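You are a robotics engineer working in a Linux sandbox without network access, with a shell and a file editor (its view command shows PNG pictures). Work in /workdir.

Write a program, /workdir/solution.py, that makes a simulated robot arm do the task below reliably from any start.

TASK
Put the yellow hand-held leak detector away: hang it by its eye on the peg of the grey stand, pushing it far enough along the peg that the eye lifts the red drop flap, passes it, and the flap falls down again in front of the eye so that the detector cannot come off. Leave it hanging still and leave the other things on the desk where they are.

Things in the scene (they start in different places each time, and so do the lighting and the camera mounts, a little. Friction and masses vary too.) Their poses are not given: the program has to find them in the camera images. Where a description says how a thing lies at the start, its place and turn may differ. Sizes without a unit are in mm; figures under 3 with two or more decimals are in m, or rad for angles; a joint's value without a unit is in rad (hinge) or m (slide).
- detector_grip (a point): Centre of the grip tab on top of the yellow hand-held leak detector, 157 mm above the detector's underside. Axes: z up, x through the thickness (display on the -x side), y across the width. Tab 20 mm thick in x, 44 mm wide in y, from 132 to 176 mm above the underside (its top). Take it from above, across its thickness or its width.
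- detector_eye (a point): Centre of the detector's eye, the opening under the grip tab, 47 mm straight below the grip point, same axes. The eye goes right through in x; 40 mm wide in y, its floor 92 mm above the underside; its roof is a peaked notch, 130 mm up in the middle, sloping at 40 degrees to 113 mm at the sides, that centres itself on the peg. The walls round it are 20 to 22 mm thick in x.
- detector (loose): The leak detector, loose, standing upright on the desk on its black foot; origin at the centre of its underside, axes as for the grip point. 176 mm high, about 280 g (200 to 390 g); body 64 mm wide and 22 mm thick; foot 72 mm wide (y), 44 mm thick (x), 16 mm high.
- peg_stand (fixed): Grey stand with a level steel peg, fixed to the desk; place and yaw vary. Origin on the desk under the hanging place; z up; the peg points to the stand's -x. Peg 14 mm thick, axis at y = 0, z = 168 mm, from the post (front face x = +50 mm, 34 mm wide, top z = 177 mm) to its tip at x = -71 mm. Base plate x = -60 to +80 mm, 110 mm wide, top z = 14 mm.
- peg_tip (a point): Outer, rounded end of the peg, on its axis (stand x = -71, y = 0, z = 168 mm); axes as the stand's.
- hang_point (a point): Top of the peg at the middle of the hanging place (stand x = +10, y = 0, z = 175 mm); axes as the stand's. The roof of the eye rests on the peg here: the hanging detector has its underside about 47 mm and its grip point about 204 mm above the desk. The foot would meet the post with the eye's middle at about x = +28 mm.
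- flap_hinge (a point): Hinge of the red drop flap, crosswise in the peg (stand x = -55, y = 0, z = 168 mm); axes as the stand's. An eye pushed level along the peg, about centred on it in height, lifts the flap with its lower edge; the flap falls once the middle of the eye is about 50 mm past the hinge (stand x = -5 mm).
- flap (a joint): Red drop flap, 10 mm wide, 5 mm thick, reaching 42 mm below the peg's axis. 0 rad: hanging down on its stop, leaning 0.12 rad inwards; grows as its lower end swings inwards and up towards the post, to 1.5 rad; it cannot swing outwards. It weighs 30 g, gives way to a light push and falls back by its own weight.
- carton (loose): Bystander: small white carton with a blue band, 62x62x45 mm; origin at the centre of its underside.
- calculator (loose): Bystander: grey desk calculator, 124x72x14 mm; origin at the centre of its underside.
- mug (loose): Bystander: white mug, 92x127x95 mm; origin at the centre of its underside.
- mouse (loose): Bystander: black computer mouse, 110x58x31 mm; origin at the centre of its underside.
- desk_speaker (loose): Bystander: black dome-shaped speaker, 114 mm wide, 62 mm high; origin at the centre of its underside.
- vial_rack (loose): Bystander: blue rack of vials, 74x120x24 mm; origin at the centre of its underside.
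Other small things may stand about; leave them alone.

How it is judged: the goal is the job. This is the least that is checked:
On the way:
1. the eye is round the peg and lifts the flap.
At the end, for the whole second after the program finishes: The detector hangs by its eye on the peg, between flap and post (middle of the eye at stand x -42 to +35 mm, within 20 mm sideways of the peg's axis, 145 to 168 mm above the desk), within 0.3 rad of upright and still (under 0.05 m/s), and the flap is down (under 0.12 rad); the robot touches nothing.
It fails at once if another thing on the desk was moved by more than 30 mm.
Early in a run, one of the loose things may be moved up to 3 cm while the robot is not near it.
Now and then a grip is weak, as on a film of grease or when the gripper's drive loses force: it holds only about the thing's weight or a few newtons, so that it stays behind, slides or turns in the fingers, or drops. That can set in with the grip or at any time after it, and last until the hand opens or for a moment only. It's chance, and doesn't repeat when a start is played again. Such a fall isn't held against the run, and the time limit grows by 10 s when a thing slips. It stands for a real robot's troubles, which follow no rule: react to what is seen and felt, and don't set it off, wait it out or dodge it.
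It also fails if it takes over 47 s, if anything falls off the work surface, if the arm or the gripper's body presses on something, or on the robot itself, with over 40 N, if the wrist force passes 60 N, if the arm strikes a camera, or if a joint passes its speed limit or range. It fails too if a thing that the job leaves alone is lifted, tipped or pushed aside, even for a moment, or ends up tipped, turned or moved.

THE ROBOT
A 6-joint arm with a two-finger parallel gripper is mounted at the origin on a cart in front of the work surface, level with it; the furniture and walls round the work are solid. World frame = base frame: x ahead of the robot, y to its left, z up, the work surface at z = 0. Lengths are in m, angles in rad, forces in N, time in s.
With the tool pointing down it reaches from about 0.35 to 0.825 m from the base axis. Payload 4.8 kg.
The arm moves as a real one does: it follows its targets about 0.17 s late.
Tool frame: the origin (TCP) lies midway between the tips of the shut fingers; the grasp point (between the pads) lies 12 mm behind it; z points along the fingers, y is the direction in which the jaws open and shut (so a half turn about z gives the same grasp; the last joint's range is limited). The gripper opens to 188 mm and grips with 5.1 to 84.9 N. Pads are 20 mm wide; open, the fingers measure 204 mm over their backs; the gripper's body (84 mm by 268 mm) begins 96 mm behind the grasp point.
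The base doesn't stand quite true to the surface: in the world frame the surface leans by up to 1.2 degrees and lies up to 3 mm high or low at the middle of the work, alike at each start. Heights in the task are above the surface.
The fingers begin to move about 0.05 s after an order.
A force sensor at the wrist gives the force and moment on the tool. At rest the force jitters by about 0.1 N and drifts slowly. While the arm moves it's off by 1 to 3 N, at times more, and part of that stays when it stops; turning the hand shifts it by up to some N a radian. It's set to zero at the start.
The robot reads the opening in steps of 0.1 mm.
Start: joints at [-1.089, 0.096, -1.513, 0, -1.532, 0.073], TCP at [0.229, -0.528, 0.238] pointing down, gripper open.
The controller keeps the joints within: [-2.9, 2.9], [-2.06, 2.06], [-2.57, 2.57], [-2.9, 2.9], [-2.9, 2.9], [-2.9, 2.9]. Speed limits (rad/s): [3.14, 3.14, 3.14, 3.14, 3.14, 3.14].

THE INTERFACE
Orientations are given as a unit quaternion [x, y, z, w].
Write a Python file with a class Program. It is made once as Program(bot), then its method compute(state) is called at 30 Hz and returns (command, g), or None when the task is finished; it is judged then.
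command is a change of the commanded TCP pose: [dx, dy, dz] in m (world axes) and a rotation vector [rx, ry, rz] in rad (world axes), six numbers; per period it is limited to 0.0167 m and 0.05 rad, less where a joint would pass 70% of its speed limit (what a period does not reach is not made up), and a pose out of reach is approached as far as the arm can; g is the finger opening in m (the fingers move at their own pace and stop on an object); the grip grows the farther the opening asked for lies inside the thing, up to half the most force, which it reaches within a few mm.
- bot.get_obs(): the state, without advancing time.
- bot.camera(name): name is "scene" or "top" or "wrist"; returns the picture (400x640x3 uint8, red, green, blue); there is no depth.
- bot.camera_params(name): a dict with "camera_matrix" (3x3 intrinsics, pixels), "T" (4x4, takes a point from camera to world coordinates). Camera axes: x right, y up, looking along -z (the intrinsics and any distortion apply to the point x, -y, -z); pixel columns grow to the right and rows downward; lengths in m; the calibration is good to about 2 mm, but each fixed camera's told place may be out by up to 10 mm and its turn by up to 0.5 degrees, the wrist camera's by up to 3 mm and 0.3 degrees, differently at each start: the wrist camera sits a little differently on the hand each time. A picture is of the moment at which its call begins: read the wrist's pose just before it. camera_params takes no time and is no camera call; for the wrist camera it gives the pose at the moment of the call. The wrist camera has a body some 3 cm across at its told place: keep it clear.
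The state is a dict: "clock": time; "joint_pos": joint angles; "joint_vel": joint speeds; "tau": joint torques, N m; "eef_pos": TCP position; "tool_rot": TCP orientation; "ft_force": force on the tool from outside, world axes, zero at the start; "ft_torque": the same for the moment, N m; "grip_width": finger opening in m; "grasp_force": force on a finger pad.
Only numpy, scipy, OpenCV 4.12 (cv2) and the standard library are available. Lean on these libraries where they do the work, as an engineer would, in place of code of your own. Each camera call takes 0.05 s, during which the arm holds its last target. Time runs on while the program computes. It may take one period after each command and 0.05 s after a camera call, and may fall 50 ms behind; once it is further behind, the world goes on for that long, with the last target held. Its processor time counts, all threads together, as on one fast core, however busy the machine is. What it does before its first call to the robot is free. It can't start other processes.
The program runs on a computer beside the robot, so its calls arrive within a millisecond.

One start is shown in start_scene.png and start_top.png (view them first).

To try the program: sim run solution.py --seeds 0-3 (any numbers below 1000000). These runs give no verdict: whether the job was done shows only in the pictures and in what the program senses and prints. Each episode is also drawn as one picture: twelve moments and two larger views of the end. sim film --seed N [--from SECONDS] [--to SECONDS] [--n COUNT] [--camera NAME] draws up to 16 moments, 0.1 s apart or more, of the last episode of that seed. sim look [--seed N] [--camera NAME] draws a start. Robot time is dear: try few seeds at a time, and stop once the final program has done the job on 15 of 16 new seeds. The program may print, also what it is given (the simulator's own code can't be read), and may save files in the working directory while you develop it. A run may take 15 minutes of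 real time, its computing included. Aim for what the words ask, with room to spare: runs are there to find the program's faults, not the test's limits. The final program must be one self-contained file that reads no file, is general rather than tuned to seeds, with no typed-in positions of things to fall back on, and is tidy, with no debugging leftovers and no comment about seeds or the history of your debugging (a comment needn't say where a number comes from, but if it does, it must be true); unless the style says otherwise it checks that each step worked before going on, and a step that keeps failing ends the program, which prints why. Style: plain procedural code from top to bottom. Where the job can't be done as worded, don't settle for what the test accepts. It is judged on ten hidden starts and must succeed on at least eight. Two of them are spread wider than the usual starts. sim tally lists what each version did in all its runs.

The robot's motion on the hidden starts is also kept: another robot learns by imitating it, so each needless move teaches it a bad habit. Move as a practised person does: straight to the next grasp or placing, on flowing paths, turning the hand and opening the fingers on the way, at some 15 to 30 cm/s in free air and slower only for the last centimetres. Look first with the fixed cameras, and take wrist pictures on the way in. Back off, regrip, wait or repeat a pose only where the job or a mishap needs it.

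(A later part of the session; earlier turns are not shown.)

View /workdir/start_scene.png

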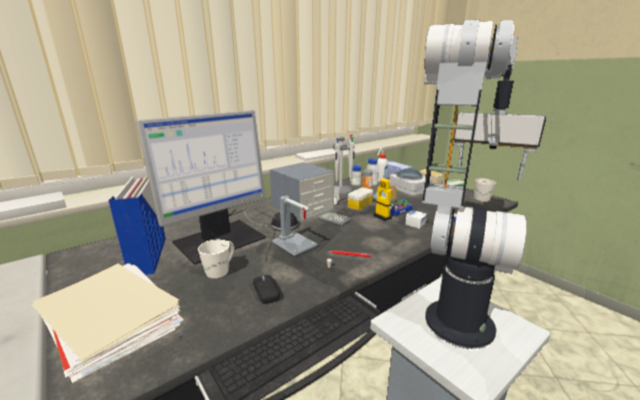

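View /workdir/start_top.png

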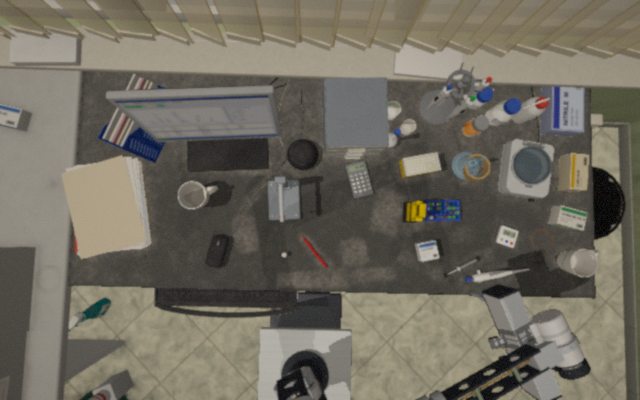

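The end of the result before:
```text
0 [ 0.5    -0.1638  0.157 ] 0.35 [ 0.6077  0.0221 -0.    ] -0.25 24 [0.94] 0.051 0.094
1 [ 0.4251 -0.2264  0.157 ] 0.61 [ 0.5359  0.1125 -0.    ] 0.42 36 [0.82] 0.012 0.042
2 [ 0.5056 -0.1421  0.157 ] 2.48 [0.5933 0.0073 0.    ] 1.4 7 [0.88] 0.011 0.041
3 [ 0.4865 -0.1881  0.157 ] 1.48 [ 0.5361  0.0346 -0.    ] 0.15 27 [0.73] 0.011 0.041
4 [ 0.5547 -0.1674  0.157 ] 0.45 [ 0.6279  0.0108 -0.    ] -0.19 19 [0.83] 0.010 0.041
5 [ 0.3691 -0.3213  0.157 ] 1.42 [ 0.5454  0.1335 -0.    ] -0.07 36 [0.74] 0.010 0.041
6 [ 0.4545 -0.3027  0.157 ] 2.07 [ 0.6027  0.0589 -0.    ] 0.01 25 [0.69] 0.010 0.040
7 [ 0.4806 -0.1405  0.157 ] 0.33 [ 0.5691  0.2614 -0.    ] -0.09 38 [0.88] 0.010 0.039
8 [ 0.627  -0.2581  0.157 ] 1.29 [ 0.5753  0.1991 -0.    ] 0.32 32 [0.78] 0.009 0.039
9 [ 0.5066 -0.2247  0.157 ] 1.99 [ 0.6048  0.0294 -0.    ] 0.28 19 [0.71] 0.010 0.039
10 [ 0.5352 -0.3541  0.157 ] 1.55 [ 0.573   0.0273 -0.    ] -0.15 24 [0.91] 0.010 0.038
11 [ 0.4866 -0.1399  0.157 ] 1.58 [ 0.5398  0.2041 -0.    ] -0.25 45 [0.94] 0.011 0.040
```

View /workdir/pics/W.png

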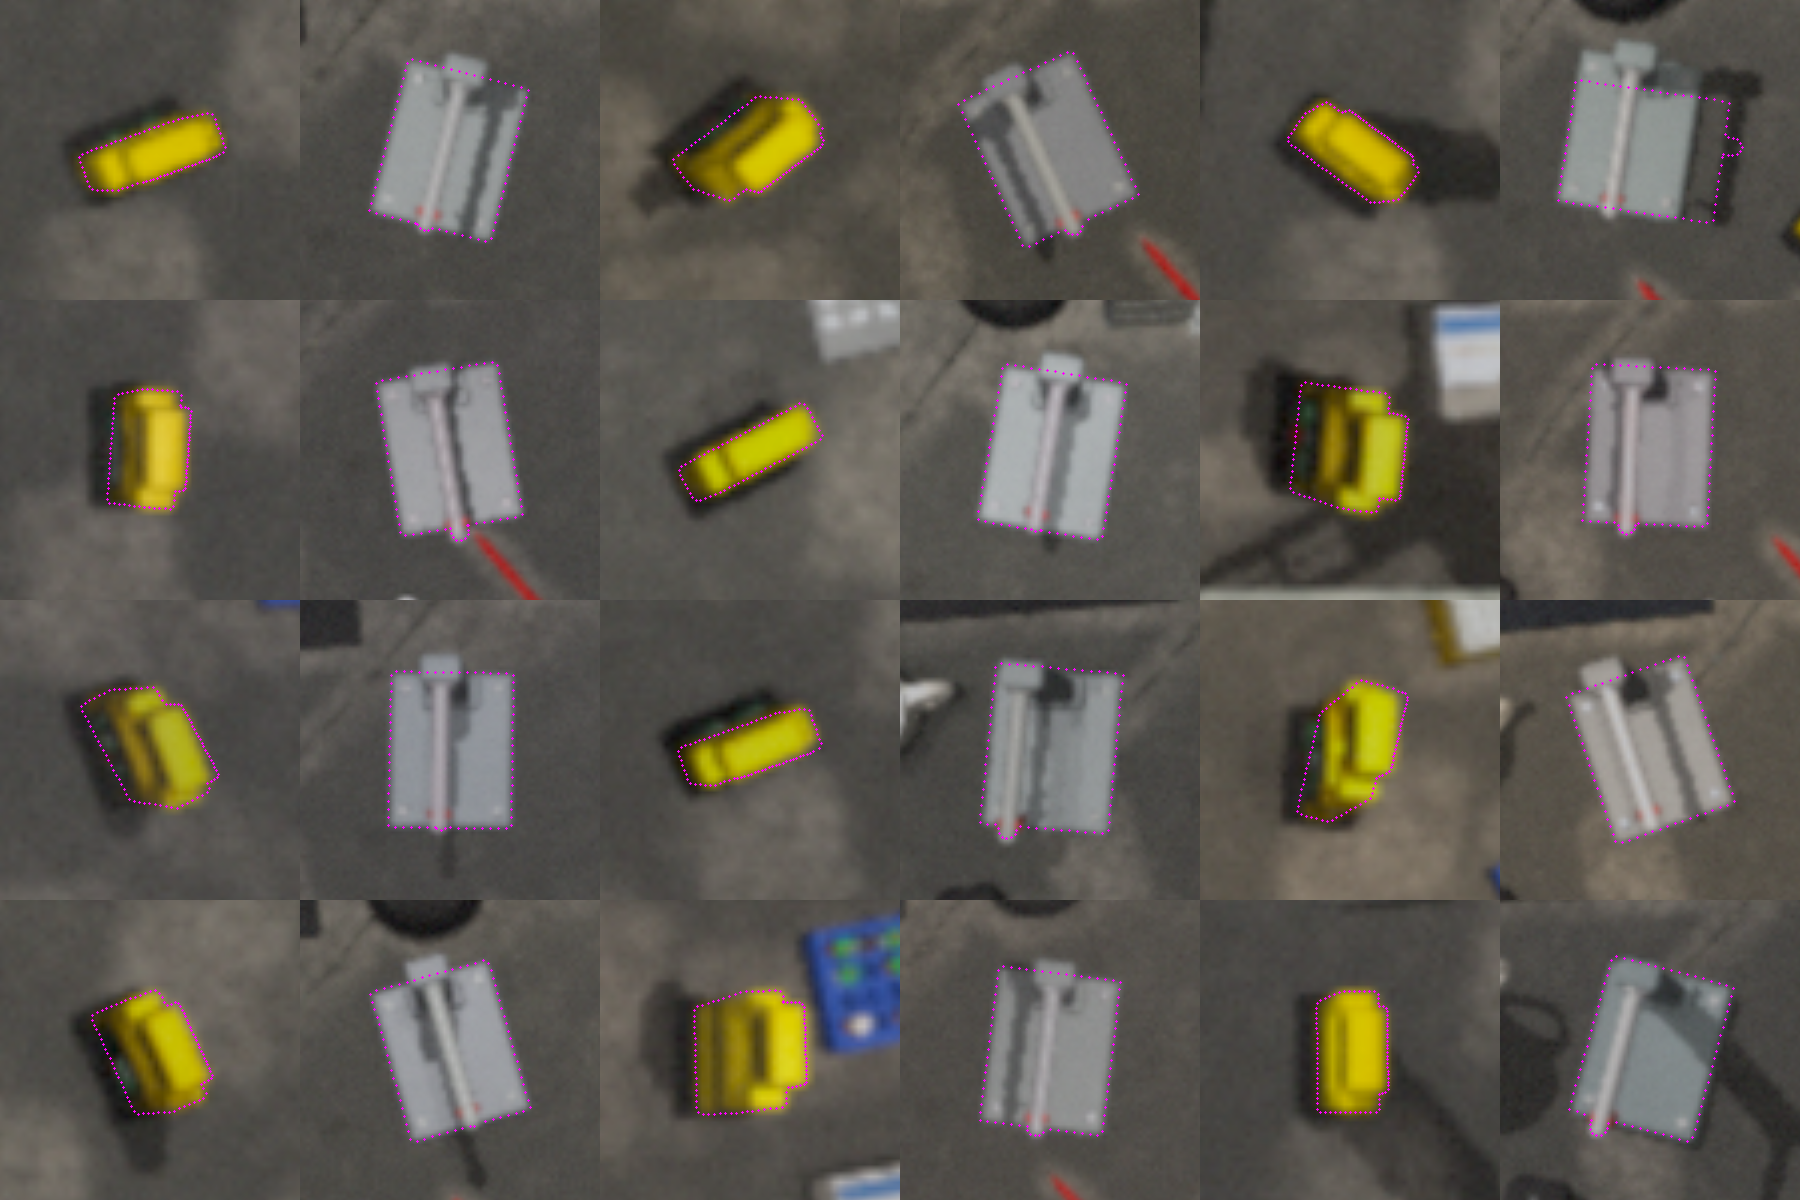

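```bash
cd /workdir; python3 - <<'E'
s=open('vision.py').read()
i=s.index("    for _, yaw, centre in sorted(peaks")
s=s[:i]+'''    best = (0, None)
    for value, yaw, centre in sorted(peaks, key=lambda peak: -peak[0])[:40]:
        for flip in (0, np.pi):
            pose = make_pose(centre, turn("z", yaw + flip)) @ make_pose([-0.010, 0, -0.014])
            if in_reach(centre) and flap_patch(scene, pose).sum() >= 6:
                score = value + 2 * min(peg_ridge(top, grey, pose), 0.15)
                if score > best[0]:
                    best = (score, pose)
    if best[1] is None:
        return None
    fitted, _ = fit_stand(top, Estimate(best[1], spread(0.005, 1e-4, 1e-3, 0.06)), spread(0.002, 1e-4, 1e-3, 0.03))
    return Estimate(fitted.pose, spread(0.012, 0.006, 0.012, 0.03))
'''
s=s.replace('''def find_stand(''','''def peg_ridge(view, picture, stand_pose):
    """How much brighter the picture is along the peg than on both sides of it."""
    strip = np.array([[[x, y, PEG_HEIGHT] for x in np.linspace(-0.045, 0.035, 15)] for y in np.arange(-5, 6) * 0.003])
    across = np.median(sample(picture, project(view, apply(stand_pose, strip))), axis=1)
    return np.max(across[3:-3] - np.maximum(across[:-6], across[6:]))


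def find_stand(''')
open('vision.py','w').write(s)
open('v2.py','w').write(s.replace("                if score > best[0]:\n                    best = (score, pose)\n    if best[1] is None:\n        return None\n    fitted, _ = fit_stand","                print('   ',pose[:2,3],round(heading(pose),2),round(value,2),round(peg_ridge(top,grey,pose),2),round(score,2)) if score>.25 else 0\n                if score > best[0]:\n                    best = (score, pose)\n    if best[1] is None:\n        return None\n    fitted, _ = fit_stand"))
E
sed 's/import vision as V/import v2 as V/' t1.py > t1b.py; python3 t1b.py
cat > t2.py <<'E'
from dev import *; import vision as V, time
d=load(0); top,sc=[V.View(d[n][0],d[n][1]['camera_matrix'],d[n][1]['T'],[]) for n in('top','scene')]
D=V.find_detector(top,sc);S=V.find_stand(top,sc)
P,L=pickle.load(open('data/ex0.pkl','rb'));I=[];H=None
def f(e): return str((e.pose[:3,3]*1000).round(1))+str(R.from_matrix(e.pose[:3,:3]).as_euler('xyz').round(3))+str((np.sqrt(np.diag(e.cov))[:3]*1000).round(1))
for i,(im,c,o) in enumerate(P):
    tp=V.tool_pose(o);v=V.View(im,c['camera_matrix'],c['T'],[]);v.hidden.extend(V.hull(v,V.apply(tp,p)) for p in V.gripper_shape(o['grip_width']))
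    t=time.process_time()
    if i<9:
        D,s=V.fit_detector(v,D,D.cov+V.spread(.002,1e-4,1e-3,.02)); dp=D.pose; print(i,'D',f(D),s)
    else:
        if H is None: H=V.Estimate(np.linalg.inv(tp)@D.pose,V.spread(.004,.002,.03,.05))
        H,s=V.fit_detector(v._replace(T=np.linalg.inv(tp)@v.T),V.Estimate(H.pose,V.spread(.004,.003,.03,.05)),V.spread(.003,.002,.02,.03)); dp=tp@H.pose;print(i,'H',f(H),s)
    t1=time.process_time()
    S,s=V.fit_stand(v,S,S.cov+V.spread(.001,1e-4,1e-3,.005),dp);print('      S',f(S),V.apply(S.pose,np.array([-.071,0,.168])),s,'%.3f %.3f'%(t1-t,time.process_time()-t1))
    I+=[draw(V,v,V.DETECTOR,dp,2,(160,140)),draw(V,v,V.STAND,S.pose,1.6,(200,175))]
sheet(I[2:],6)
E
python3 t2.py
```

View /workdir/pics/W.png

```text
    [0.6086 0.0257] -0.26 0.29 0.1 0.49
    [0.6087 0.0221] -0.17 0.26 0.07 0.41
    [0.6083 0.0256] -0.35 0.25 0.06 0.38
    [0.6102 0.0228] -0.09 0.19 0.04 0.27
    [0.6292 0.0051] 2.62 0.17 0.14 0.44
0 [ 0.5    -0.1638  0.157 ] 0.35 [ 0.6077  0.0221 -0.    ] -0.25 24 [0.94] 0.063 0.092
    [0.5352 0.1123] 0.44 0.36 0.15 0.66
    [0.5361 0.1141] 0.35 0.35 0.14 0.63
    [0.5374 0.1167] 0.26 0.28 0.11 0.5
    [0.5378 0.1131] 0.52 0.27 0.13 0.52
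    [0.539  0.1199] 0.17 0.19 0.05 0.3
    [0.5379 0.1185] 0.61 0.19 0.07 0.33
1 [ 0.4251 -0.2264  0.157 ] 0.61 [ 0.5359  0.1125 -0.    ] 0.42 36 [0.82] 0.012 0.054
    [0.5918 0.0068] 1.4 0.33 0.0 0.33
    [0.5907 0.0065] 1.48 0.32 0.0 0.33
    [0.6029 0.0353] -0.17 0.3 0.14 0.58
    [0.594 0.006] 1.57 0.27 0.01 0.29
    [0.6029 0.0315] -0.09 0.27 0.11 0.48
    [0.603  0.0355] -0.26 0.23 0.12 0.48
    [0.604 0.032] -0.0 0.19 0.07 0.32
    [0.6073 0.0345] -0.35 0.18 0.08 0.35
2 [ 0.5056 -0.1421  0.157 ] 2.48 [ 0.6009  0.0316 -0.    ] -0.19 23 [0.88] 0.012 0.047
    [0.5378 0.0344] 0.17 0.42 0.08 0.59
    [0.5369 0.035 ] 0.09 0.4 0.07 0.55
    [0.5349 0.0332] 0.26 0.36 0.05 0.45
    [0.536 0.036] -0.0 0.32 -0.0 0.32
3 [ 0.4865 -0.1881  0.157 ] 1.48 [ 0.5361  0.0346 -0.    ] 0.15 27 [0.73] 0.011 0.049
    [0.631  0.0101] -0.17 0.32 0.07 0.46
    [0.6507 0.0066] 2.97 0.32 0.08 0.48
    [0.6298 0.0118] -0.26 0.3 0.04 0.38
    [0.6491 0.0066] 2.88 0.3 0.05 0.4
    [0.6294 0.0131] -0.09 0.24 0.03 0.3
    [0.652  0.0054] 2.79 0.23 0.02 0.27
    [ 0.6794 -0.2615] 0.17 0.21 0.05 0.3
    [ 0.6806 -0.2632] 0.26 0.19 0.08 0.34
    [0.6321 0.0064] 0.17 0.17 0.04 0.25
    [ 0.6931 -0.2587] 0.35 0.16 0.08 0.33
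4 [ 0.5547 -0.1674  0.157 ] 0.45 [ 0.6479  0.0072 -0.    ] 2.95 7 [0.83] 0.011 0.052
    [0.5476 0.1327] -0.09 0.34 0.19 0.64
    [0.544 0.136] -0.0 0.32 0.17 0.62
    [0.5473 0.1345] -0.17 0.3 0.11 0.52
    [0.5464 0.1335] -0.26 0.26 0.02 0.29
    [0.5657 0.1283] 2.88 0.26 0.07 0.39
    [0.5445 0.132 ] 0.09 0.24 0.07 0.38
5 [ 0.3691 -0.3213  0.157 ] 1.42 [ 0.5454  0.1335 -0.    ] -0.07 36 [0.74] 0.011 0.049
    [0.604 0.06 ] -0.0 0.32 0.14 0.6
    [0.6029 0.0608] 0.09 0.29 0.13 0.54
    [0.6054 0.0594] -0.09 0.26 0.11 0.48
    [0.6071 0.059 ] -0.17 0.22 0.04 0.3
    [0.606  0.0627] 0.17 0.19 0.08 0.35
6 [ 0.4545 -0.3027  0.157 ] 2.07 [ 0.6027  0.0589 -0.    ] 0.01 25 [0.69] 0.011 0.050
    [0.571  0.2632] -0.09 0.36 0.06 0.49
    [0.5702 0.2645] -0.17 0.35 0.05 0.46
    [0.5729 0.263 ] -0.26 0.28 0.04 0.36
    [0.568 0.26 ] -0.0 0.24 0.05 0.34
    [0.5728 0.2556] -0.35 0.22 0.02 0.25
    [0.5618 0.2815] 0.7 0.17 0.05 0.27
7 [ 0.4806 -0.1405  0.157 ] 0.33 [ 0.5691  0.2614 -0.    ] -0.09 38 [0.88] 0.010 0.049
    [0.573  0.1999] 0.35 0.22 0.19 0.52
    [ 0.3959 -0.4912] 2.18 0.21 0.18 0.51
    [ 0.4003 -0.4937] 2.27 0.2 0.04 0.28
    [0.5817 0.2005] 0.17 0.18 0.17 0.48
    [0.5728 0.2007] 0.26 0.17 0.22 0.47
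    [ 0.3994 -0.4911] 2.09 0.17 0.13 0.44
    [0.5714 0.1954] 0.44 0.17 0.12 0.41
8 [ 0.627  -0.2581  0.157 ] 1.29 [ 0.5753  0.1991 -0.    ] 0.32 32 [0.78] 0.012 0.051
    [0.6057 0.0315] 0.26 0.32 0.16 0.62
    [0.6055 0.0287] 0.35 0.31 0.11 0.53
    [0.6069 0.0344] 0.17 0.25 0.11 0.48
    [0.6081 0.0315] 0.44 0.22 0.07 0.36
    [0.6093 0.0333] 0.09 0.21 0.07 0.35
9 [ 0.5066 -0.2247  0.157 ] 1.99 [ 0.6048  0.0294 -0.    ] 0.28 19 [0.71] 0.011 0.051
    [0.5733 0.0284] -0.17 0.37 0.13 0.62
    [0.5744 0.026 ] -0.09 0.36 0.12 0.6
    [0.576 0.028] -0.0 0.27 0.07 0.41
    [0.5728 0.0311] -0.26 0.25 0.1 0.45
    [0.5755 0.029 ] -0.35 0.21 0.05 0.3
    [ 0.7442 -0.3932] 2.27 0.18 0.23 0.48
    [ 0.7437 -0.3917] 2.36 0.16 0.28 0.46
    [ 0.7432 -0.3945] 2.18 0.16 0.19 0.46
    [ 0.7422 -0.3963] 2.44 0.16 0.2 0.46
    [ 0.739 -0.396] 2.53 0.16 0.31 0.46
10 [ 0.5352 -0.3541  0.157 ] 1.55 [ 0.573   0.0273 -0.    ] -0.15 24 [0.91] 0.011 0.055
    [0.5408 0.2054] -0.26 0.41 0.2 0.71
    [0.5424 0.2071] -0.35 0.37 0.18 0.67
    [0.5394 0.2049] -0.17 0.35 0.21 0.65
    [0.5443 0.2101] -0.44 0.27 0.11 0.49
    [0.5419 0.2055] -0.09 0.26 0.17 0.56
    [0.5618 0.2037] 3.05 0.26 0.17 0.56
    [0.5002 0.2253] -0.61 0.17 0.12 0.4
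    [0.5166 0.2138] 2.53 0.17 0.05 0.27
    [0.5012 0.2119] -0.26 0.17 0.2 0.47
    [0.5205 0.2067] 2.88 0.17 0.21 0.47
11 [ 0.4866 -0.1399  0.157 ] 1.58 [ 0.5398  0.2041 -0.    ] -0.25 45 [0.94] 0.011 0.052
0 D [ 500.  -163.8  157. ][-0.     0.     0.347][12. 12.  5.] None
      S [607.7  22.1  -0. ][-0.    -0.    -0.249][12. 12.  6.] [0.5389 0.0396 0.168 ] None 0.002 0.001
1 D [ 500.  -163.8  157. ][-0.     0.     0.347][12. 12.  5.] None
      S [607.7  22.1  -0. ][-0.    -0.    -0.249][12. 12.  6.] [0.5389 0.0396 0.168 ] None 0.001 0.001
2 D [ 492.6 -158.   153.7][-0.011 -0.009  0.379][1.3 2.7 3.2] 0.9487179487179487
      S [607.7  22.1  -0. ][-0.    -0.    -0.249][12. 12.  6.] [0.5389 0.0396 0.168 ] None 0.008 0.001
3 D [ 492.5 -159.8  154.5][-0.009 -0.01   0.376][0.4 1.  1.3] 0.9540229885057471
      S [598.8  26.1  -5. ][-0.004 -0.003 -0.232][1.  2.6 3.5] [0.5293 0.0432 0.1628] 0.8983050847457628 0.007 0.007
4 D [ 492.6 -160.   154.4][-0.011 -0.008  0.38 ][0.2 0.5 0.8] 0.8552631578947368
      S [598.6  23.6  -2.5][-0.011 -0.008 -0.232][0.6 1.1 1.6] [0.5286 0.0419 0.1649] 0.6036036036036037 0.010 0.010
5 D [ 492.9 -160.4  154.2][-0.011 -0.006  0.381][0.2 0.4 0.6] 0.4024390243902439
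      S [598.9  22.8  -2.1][-0.012 -0.009 -0.23 ][0.5 0.7 1.1] [0.5287 0.0414 0.1653] 0.652542372881356 0.008 0.011
6 D [ 492.8 -160.4  154.2][-0.011 -0.006  0.38 ][0.2 0.4 0.6] 0.08771929824561403
      S [599.1  22.6  -2.1][-0.014 -0.01  -0.229][0.4 0.6 1. ] [0.5287 0.0413 0.1651] 0.7083333333333334 0.007 0.010
7 D [ 492.8 -160.4  154.3][-0.011 -0.005  0.378][0.2 0.4 0.6] 0.24444444444444444
      S [599.2  22.5  -2.4][-0.015 -0.012 -0.229][0.4 0.5 0.9] [0.5287 0.0415 0.1648] 0.7017543859649122 0.007 0.011
8 D [ 492.8 -160.4  154.3][-0.011 -0.005  0.378][0.2 0.4 0.6] None
      S [599.4  22.4  -2.8][-0.017 -0.014 -0.228][0.3 0.4 0.8] [0.5286 0.0418 0.1641] 0.5604395604395604 0.002 0.010
9 H [-2.5 -0.9 -2.6][ 3.139 -0.001 -0.062][4. 4. 3.] None
      S [599.5  22.4  -3.3][-0.018 -0.016 -0.228][0.3 0.4 0.7] [0.5284 0.0421 0.1635] 0.6046511627906976 0.002 0.011
10 H [-2.5 -0.9 -2.6][ 3.139 -0.001 -0.062][4. 4. 3.] None
      S [599.6  22.4  -3.5][-0.019 -0.017 -0.228][0.3 0.4 0.7] [0.5284 0.0422 0.1632] 0.7169811320754716 0.002 0.011
11 H [-2.5 -0.9 -2.6][ 3.139 -0.001 -0.062][4. 4. 3.] None
      S [599.6  22.4  -3.7][-0.02  -0.017 -0.228][0.3 0.3 0.6] [0.5284 0.0424 0.163 ] 0.7043478260869566 0.002 0.010
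12 H [-2.5 -0.9 -2.6][ 3.139 -0.001 -0.062][4. 4. 3.] None
      S [599.7  22.3  -3.5][-0.019 -0.017 -0.228][0.3 0.3 0.6] [0.5285 0.0421 0.1633] 0.5308641975308642 0.002 0.008
13 H [-2.5 -0.9 -2.6][ 3.139 -0.001 -0.062][4. 4. 3.] None
      S [599.7  22.2  -3.3][-0.019 -0.017 -0.227][0.2 0.3 0.5] [0.5285 0.0419 0.1635] 0.7397260273972602 0.001 0.008
14 H [-2.5 -0.9 -2.6][ 3.139 -0.001 -0.062][4. 4. 3.] None
      S [599.8  22.2  -3.3][-0.019 -0.016 -0.226][0.2 0.2 0.5] [0.5286 0.0418 0.1635] 0.7605633802816901 0.001 0.008
15 H [-2.5 -0.9 -2.6][ 3.139 -0.001 -0.062][4. 4. 3.] None
      S [599.8  22.2  -3.2][-0.019 -0.016 -0.226][0.2 0.2 0.4] [0.5287 0.0417 0.1636] 0.7887323943661971 0.001 0.008
```

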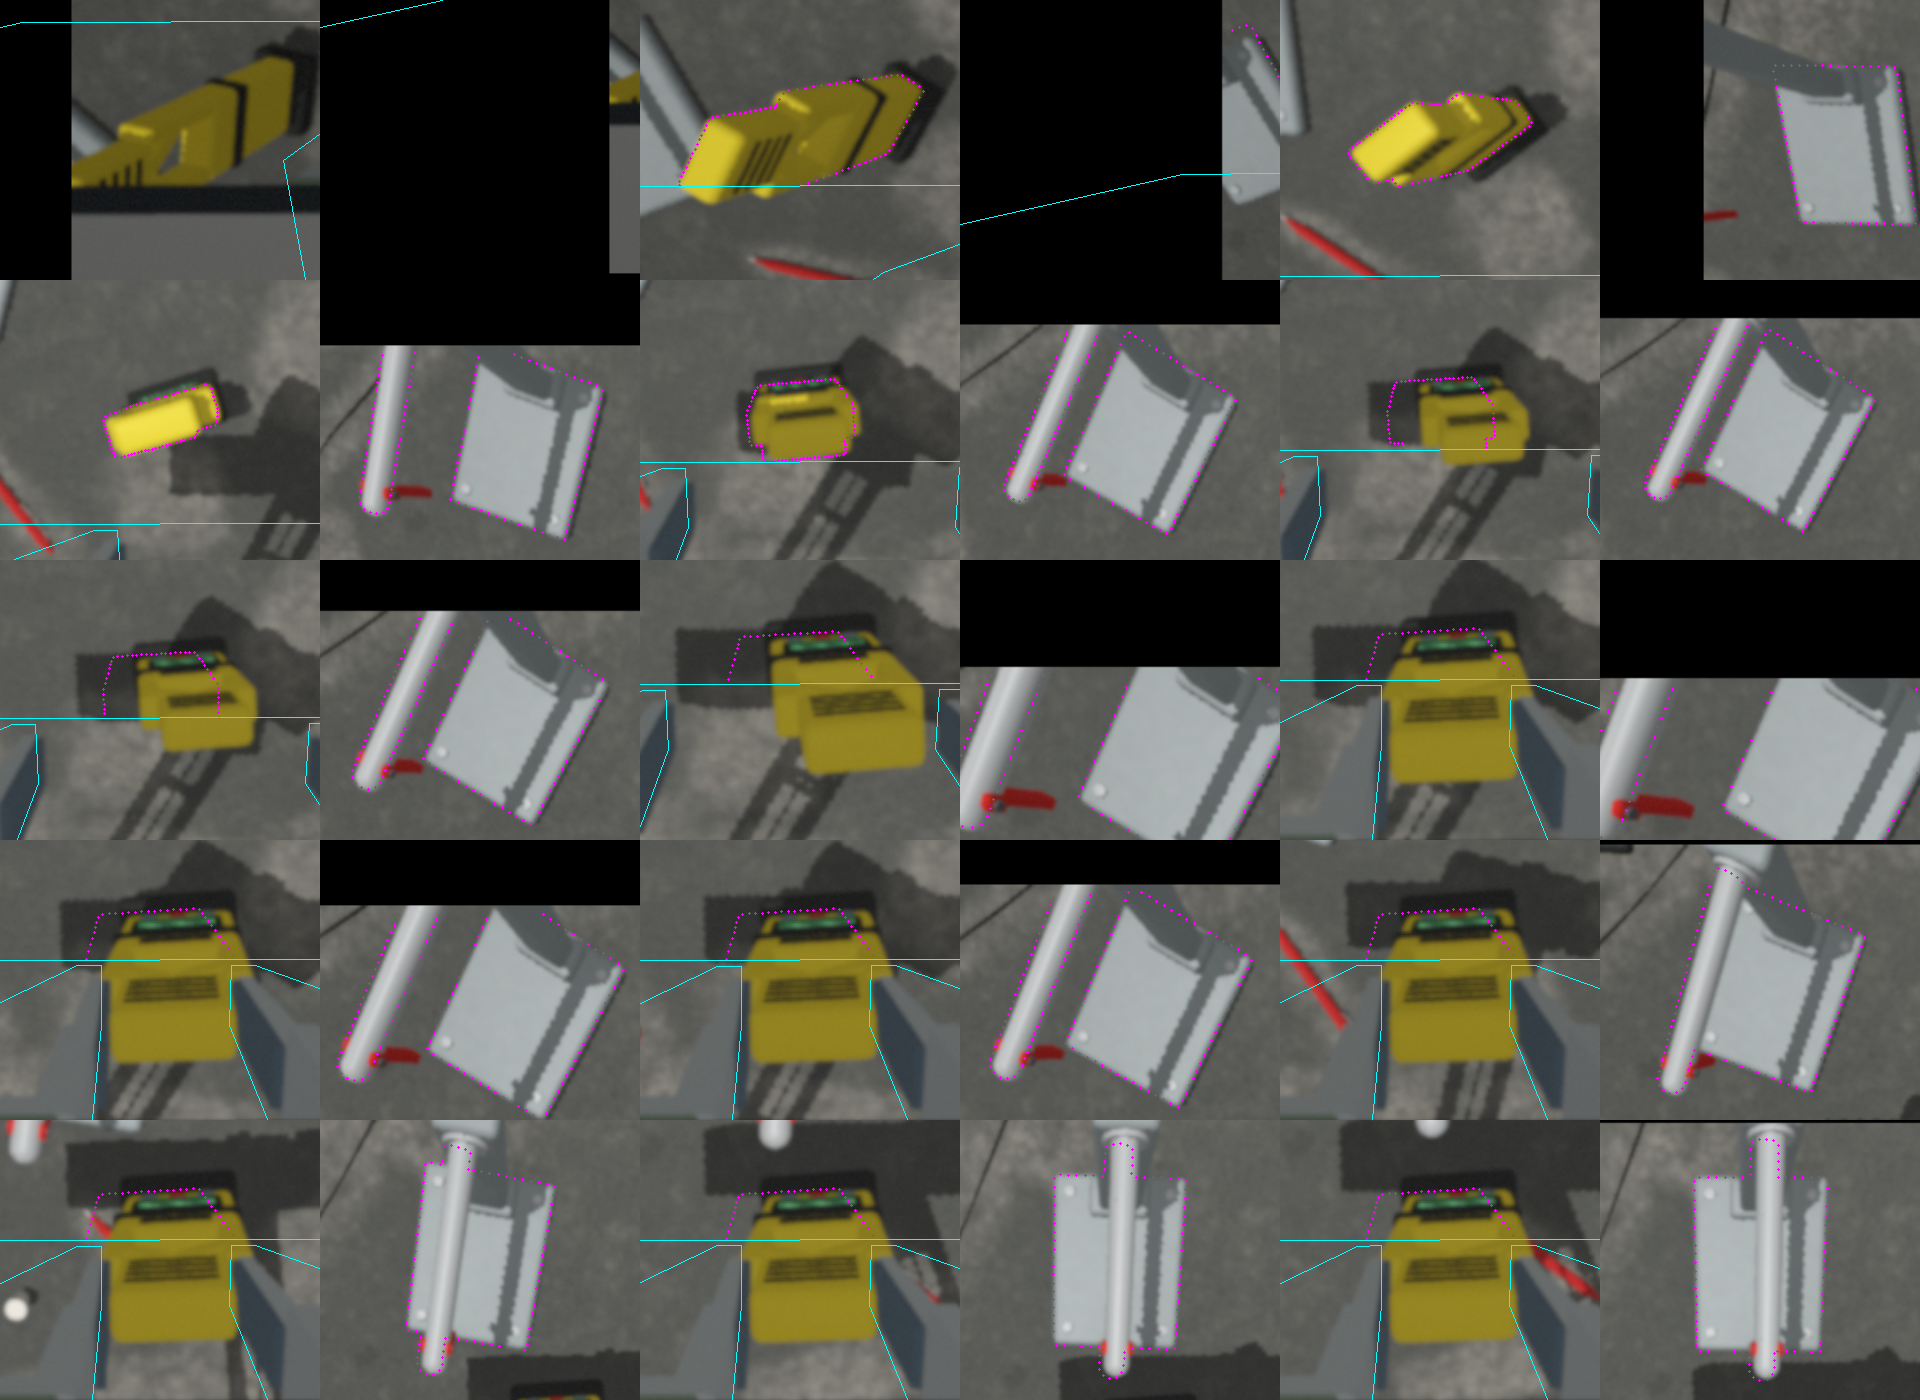

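```bash
cd /workdir; python3 - <<'E'
s=open('vision.py').read()
s=s.replace("box((-0.044, 0.044), (-0.136, 0.136), (-0.150, -0.106), 0)","box((-0.060, 0.017), (-0.136, 0.136), (-0.130, -0.108), 0)")
i=s.index("    best = (0, None)\n    for value, yaw")
s=s[:i]+'''    best = (1.2, None)
    poses = [make_pose(centre, turn("z", yaw)) @ make_pose([-0.010, 0, -0.014])
             for _, yaw, centre in sorted(peaks, key=lambda peak: -peak[0]) if in_reach(centre)]
    for pose in [pose for pose in poses if flap_patch(scene, pose).sum() >= 6][:8]:
        fitted, from_above = fit_stand(top, Estimate(pose, spread(0.005, 1e-4, 1e-3, 0.06)), spread(0.002, 1e-4, 1e-3, 0.03))
        rough = Estimate(fitted.pose, spread(0.012, 0.006, 0.012, 0.03))
        _, from_side = fit_stand(scene, rough, rough.cov)
        score = (from_above or 0) + (from_side or 0) + min(5 * peg_ridge(top, grey, rough.pose), 0.5)
        #P
        if score > best[0]:
            best = (score, rough)
    return best[1]
'''
open('vision.py','w').write(s)
open('v2.py','w').write(s.replace("#P","print('   ',rough.pose[:2,3],np.round([heading(rough.pose),from_above or 0,from_side or 0,peg_ridge(top,grey,rough.pose),score],2))"))
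t=open('t2.py').read().replace("D,s=V.fit_detector(v,D,D.cov+V.spread(.002,1e-4,1e-3,.02))","D=V.Estimate(D.pose,D.cov+V.spread(.008,1e-4,1e-3,.08));D,s=V.fit_detector(v,D,D.cov)")
open('t2.py','w').write(t)
E
python3 t1b.py; python3 t2.py | grep -v ' S '; python3 - <<'E'
from dev import *
P,L=pickle.load(open('data/ex0.pkl','rb'))
t=np.array([s['clock'] for s,p in L]);c=np.array([p for s,p in L]);m=np.array([s['eef_pos'] for s,p in L])
tt=np.arange(0,t[-1],.002);cc=c[np.minimum(np.searchsorted(t,tt-.0)+0,len(t)-1)]
ok=(t>.6)&((t<4.2)|(t>6.1));res=[]
for d in np.arange(0,.2,.02):
  for tau in np.arange(.01,.2,.02):
    from scipy.signal import lfilter
    a=.002/tau;y=lfilter([a],[1,a-1],cc-cc[0],axis=0)+cc[0]
    e=(m-np.array([np.interp(t-d,tt,y[:,k]) for k in range(3)]).T)[ok];res.append((np.linalg.norm(e.std(0)),d,tau,e.std(0),e.mean(0)))
for r in sorted(res,key=lambda r:r[0])[:4]:print(r)
E
```

View /workdir/pics/W.png

```text
    [0.6077 0.0221] [-0.25  0.94  0.94  0.1   2.36]
    [0.6079 0.0217] [-0.23  0.93  0.94  0.09  2.32]
    [0.6079 0.0221] [-0.26  0.94  0.95  0.09  2.35]
    [0.6082 0.0216] [-0.22  0.93  0.95  0.08  2.3 ]
    [0.6088 0.0217] [-0.28  0.94  0.95  0.1   2.37]
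    [0.6155 0.0345] [ 0.17  0.35  0.51 -0.    0.85]
    [0.6105 0.021 ] [-0.18  0.83  0.95  0.08  2.19]
    [0.6089 0.0214] [-0.3   0.85  0.98  0.08  2.24]
0 [ 0.5    -0.1638  0.157 ] 0.35 [ 0.6088  0.0217 -0.    ] -0.28 24 [0.94] 0.049 0.220
    [0.5359 0.1125] [0.42 0.96 0.97 0.16 2.42]
    [0.5364 0.1127] [0.4  0.96 0.97 0.16 2.42]
    [0.5367 0.113 ] [0.38 0.96 0.97 0.16 2.42]
    [0.5362 0.1125] [0.43 0.97 0.96 0.16 2.43]
    [0.537  0.1135] [0.36 0.87 0.96 0.15 2.33]
    [0.5369 0.113 ] [0.45 0.92 0.97 0.15 2.39]
    [ 0.7151 -0.3763] [-1.48  0.3   0.47  0.01  0.84]
    [ 0.7104 -0.3788] [-1.39  0.45  0.49  0.    0.95]
1 [ 0.4251 -0.2264  0.157 ] 0.61 [ 0.5362  0.1125 -0.    ] 0.43 36 [0.82] 0.012 0.157
    [0.5933 0.0073] [1.4  0.65 0.42 0.   1.08]
    [0.5932 0.0072] [1.42 0.66 0.39 0.   1.06]
    [0.6009 0.0316] [-0.19  0.95  0.94  0.14  2.4 ]
    [0.6009 0.0312] [-0.17  0.95  0.94  0.14  2.4 ]
    [0.6007 0.0318] [-0.2   0.97  0.94  0.13  2.41]
    [0.601  0.0311] [-0.15  0.93  0.94  0.14  2.37]
    [0.6021 0.0276] [-0.51  0.38  0.57  0.01  1.02]
    [0.6013 0.0319] [-0.22  0.96  0.94  0.13  2.4 ]
2 [ 0.5056 -0.1421  0.157 ] 2.48 [ 0.6007  0.0318 -0.    ] -0.2 23 [0.88] 0.010 0.154
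    [0.5361 0.0346] [0.15 0.97 0.95 0.09 2.36]
    [0.5362 0.0347] [0.14 0.99 0.95 0.08 2.33]
    [0.5358 0.0344] [0.17 0.94 0.97 0.08 2.34]
    [0.5363 0.0348] [0.13 0.99 0.95 0.08 2.33]
    [0.5362 0.0344] [0.18 0.94 0.97 0.08 2.32]
    [0.5371 0.0347] [0.11 0.96 0.95 0.08 2.31]
    [0.5384 0.0351] [0.22 0.76 0.97 0.07 2.08]
    [0.5339 0.0456] [-0.26  0.35  0.47  0.    0.84]
3 [ 0.4865 -0.1881  0.157 ] 1.48 [ 0.5361  0.0346 -0.    ] 0.15 27 [0.73] 0.010 0.149
    [0.6279 0.0108] [-0.19  1.    0.98  0.07  2.32]
    [0.6279 0.0111] [-0.21  0.99  0.99  0.07  2.32]
    [0.6278 0.011 ] [-0.18  0.98  0.97  0.07  2.28]
    [0.6284 0.0112] [-0.24  0.97  0.98  0.06  2.23]
    [0.6284 0.0108] [-0.26  0.86  0.98  0.05  2.07]
    [ 0.6807 -0.2653] [0.19 0.72 0.36 0.09 1.55]
    [0.629  0.0111] [-0.3   0.76  0.99  0.02  1.85]
    [0.6293 0.0107] [-0.12  0.73  0.96  0.06  1.99]
4 [ 0.5547 -0.1674  0.157 ] 0.45 [ 0.6279  0.0111 -0.    ] -0.21 19 [0.83] 0.010 0.141
    [0.5454 0.1335] [-0.07  0.97  0.95  0.18  2.42]
    [0.5447 0.1339] [-0.05  1.    0.93  0.17  2.43]
    [0.5457 0.1336] [-0.09  0.91  0.95  0.17  2.36]
    [0.5457 0.1334] [-0.11  0.85  0.95  0.16  2.31]
    [0.5443 0.1334] [-0.03  0.99  0.94  0.18  2.43]
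    [0.5487 0.1346] [-0.24  0.48  0.9   0.04  1.6 ]
    [ 0.7216 -0.3901] [-1.5   0.32  0.49 -0.    0.8 ]
    [ 0.7222 -0.3886] [-1.55  0.32  0.48  0.01  0.83]
5 [ 0.3691 -0.3213  0.157 ] 1.42 [ 0.5447  0.1339 -0.    ] -0.05 36 [0.74] 0.011 0.149
    [0.6027 0.0589] [0.01 1.   0.98 0.13 2.48]
    [0.6026 0.0588] [0.03 1.   0.98 0.13 2.48]
    [0.6033 0.0591] [-0.01  0.98  0.98  0.13  2.47]
    [0.6037 0.0593] [-0.03  0.95  0.98  0.13  2.43]
    [0.6058 0.059 ] [-0.07  0.7   0.98  0.12  2.18]
    [0.6033 0.0587] [0.05 0.97 0.97 0.14 2.44]
    [0.6079 0.06  ] [-0.16  0.45  0.9   0.06  1.65]
    [0.604  0.0588] [0.07 0.86 0.97 0.13 2.34]
6 [ 0.4545 -0.3027  0.157 ] 2.07 [ 0.6026  0.0588 -0.    ] 0.03 25 [0.69] 0.011 0.144
    [0.5691 0.2614] [-0.09  0.98  0.97  0.08  2.34]
    [0.5692 0.2614] [-0.11  0.97  0.97  0.08  2.32]
    [0.57  0.261] [-0.13  0.94  0.97  0.07  2.26]
    [0.5683 0.2613] [-0.07  0.97  0.98  0.08  2.36]
    [0.5704 0.2604] [-0.15  0.82  0.97  0.06  2.1 ]
    [0.5721 0.2605] [-0.24  0.54  0.94  0.03  1.63]
    [ 0.7279 -0.3923] [-1.46  0.35  0.52  0.01  0.93]
    [ 0.7289 -0.3913] [-1.51  0.32  0.51  0.01  0.89]
7 [ 0.4806 -0.1405  0.157 ] 0.33 [ 0.5683  0.2613 -0.    ] -0.07 38 [0.88] 0.011 0.151
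    [0.5753 0.1991] [0.32 0.97 0.99 0.21 2.46]
    [ 0.7224 -0.3975] [-1.47  0.37  0.52  0.01  0.93]
    [ 0.7256 -0.3954] [-1.53  0.3   0.5   0.01  0.85]
    [0.5764 0.1996] [0.27 0.92 0.98 0.22 2.4 ]
    [ 0.7201 -0.3999] [-1.29  0.33  0.54  0.    0.89]
    [0.5754 0.1994] [0.29 0.98 0.99 0.22 2.48]
    [ 0.7186 -0.3997] [-1.35  0.45  0.53  0.    0.99]
    [ 0.7196 -0.3991] [-1.4   0.48  0.5  -0.    0.98]
8 [ 0.627  -0.2581  0.157 ] 1.29 [ 0.5754  0.1994 -0.    ] 0.29 32 [0.78] 0.011 0.154
    [0.6048 0.0294] [0.28 1.   0.95 0.17 2.45]
    [0.6048 0.029 ] [0.3  1.   0.95 0.16 2.45]
    [0.605  0.0298] [0.26 1.   0.96 0.13 2.46]
    [0.6053 0.0291] [0.32 0.98 0.93 0.14 2.42]
    [0.6055 0.0301] [0.24 0.95 0.95 0.12 2.41]
    [0.6055 0.0291] [0.34 0.95 0.93 0.12 2.38]
    [0.6065 0.0294] [0.41 0.61 0.91 0.07 1.86]
    [0.6126 0.0278] [-0.01  0.32  0.68 -0.05  0.75]
9 [ 0.5066 -0.2247  0.157 ] 1.99 [ 0.605   0.0298 -0.    ] 0.26 19 [0.71] 0.011 0.161
    [0.573  0.0273] [-0.15  1.    0.94  0.13  2.44]
    [0.5731 0.0271] [-0.13  0.99  0.94  0.14  2.43]
    [0.5733 0.0271] [-0.12  0.97  0.95  0.14  2.42]
    [0.5733 0.0276] [-0.17  0.98  0.96  0.13  2.44]
    [0.5739 0.0276] [-0.18  0.97  0.97  0.12  2.43]
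    [ 0.7327 -0.3817] [-0.89  0.18  0.54  0.01  0.79]
    [ 0.7244 -0.3819] [-1.55  0.27  0.52  0.    0.81]
    [ 0.7372 -0.3994] [ 1.4   0.2   0.49 -0.04  0.5 ]
10 [ 0.5352 -0.3541  0.157 ] 1.55 [ 0.5733  0.0276 -0.    ] -0.17 24 [0.91] 0.010 0.149
    [0.5398 0.2041] [-0.25  1.    0.98  0.22  2.48]
    [0.54   0.2041] [-0.26  0.99  0.99  0.21  2.47]
    [0.5396 0.2041] [-0.23  1.    0.98  0.22  2.48]
    [0.5404 0.204 ] [-0.27  0.94  0.99  0.21  2.43]
    [0.5397 0.2043] [-0.22  0.98  0.97  0.22  2.45]
    [0.5408 0.2025] [-0.3   0.9   0.96  0.19  2.36]
    [0.5397 0.2034] [-0.2   0.91  0.96  0.21  2.37]
    [0.5357 0.2097] [1.33 0.53 0.37 0.01 0.96]
11 [ 0.4866 -0.1399  0.157 ] 1.58 [ 0.5396  0.2041 -0.    ] -0.23 45 [0.94] 0.010 0.145
0 D [ 500.  -163.8  157. ][-0.     0.     0.347][14.4 14.4  5. ] None
1 D [ 491.8 -157.7  157.4][-0.012 -0.006  0.357][2.1 3.9 4.5] 0.9074074074074074
2 D [ 492.5 -157.9  153.9][-0.014 -0.009  0.376][1.  2.5 2.7] 0.9292929292929293
3 D [ 492.9 -160.2  153.1][-0.015 -0.008  0.384][0.4 1.3 2.4] 0.9659090909090909
4 D [ 493.2 -161.2  152.8][-0.015 -0.007  0.401][0.5 0.7 1.9] 0.974025974025974
5 D [ 494.5 -162.9  152.8][-0.014 -0.007  0.393][0.6 0.5 1.7] 0.8414634146341463
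6 D [ 497.4 -180.2  153.2][-0.013 -0.008  0.398][0.5 0.5 1.5] 0.8690476190476191
7 D [ 497.7 -180.3  153.6][-0.011 -0.009  0.399][0.5 0.5 1.4] 0.9523809523809523
8 D [ 497.7 -180.4  153.5][-0.01  -0.009  0.415][0.4 0.4 1.1] 0.9418604651162791
9 H [-6.1 11.3 -2. ][ 3.117  0.012 -0.081][1.2 1.2 2.6] 0.5652173913043478
10 H [-6.9  5.1 -0.9][ 3.062  0.016 -0.088][1.1 0.7 2.4] 0.7571428571428571
11 H [-7.1  2.7 -0.4][ 3.037  0.014 -0.091][1.  0.4 2. ] 0.927536231884058
12 H [-7.4  2.7  0.1][ 3.032  0.021 -0.087][1.  0.4 2. ] 0.927536231884058
13 H [-7.5  2.7  0.4][ 3.032  0.019 -0.091][1.  0.4 2. ] 0.9142857142857143
14 H [-7.6  2.7  0.8][ 3.031  0.018 -0.094][1.  0.4 2. ] 0.9142857142857143
15 H [-7.6  2.7  1. ][ 3.031  0.021 -0.095][1.  0.4 2. ] 0.9285714285714286
(np.float64(0.0023001927753145785), np.float64(0.12), np.float64(0.06999999999999999), array([0.0014, 0.0011, 0.0015]), array([-0.0008, -0.0018,  0.0072]))
(np.float64(0.0023233985245324396), np.float64(0.1), np.float64(0.08999999999999998), array([0.0013, 0.0013, 0.0015]), array([-0.0008, -0.0017,  0.0072]))
(np.float64(0.0023737438354569044), np.float64(0.14), np.float64(0.049999999999999996), array([0.0014, 0.0012, 0.0015]), array([-0.0008, -0.0018,  0.0071]))
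(np.float64(0.0024644460538384336), np.float64(0.08), np.float64(0.10999999999999997), array([0.0013, 0.0015, 0.0015]), array([-0.0008, -0.0018,  0.0072]))
```

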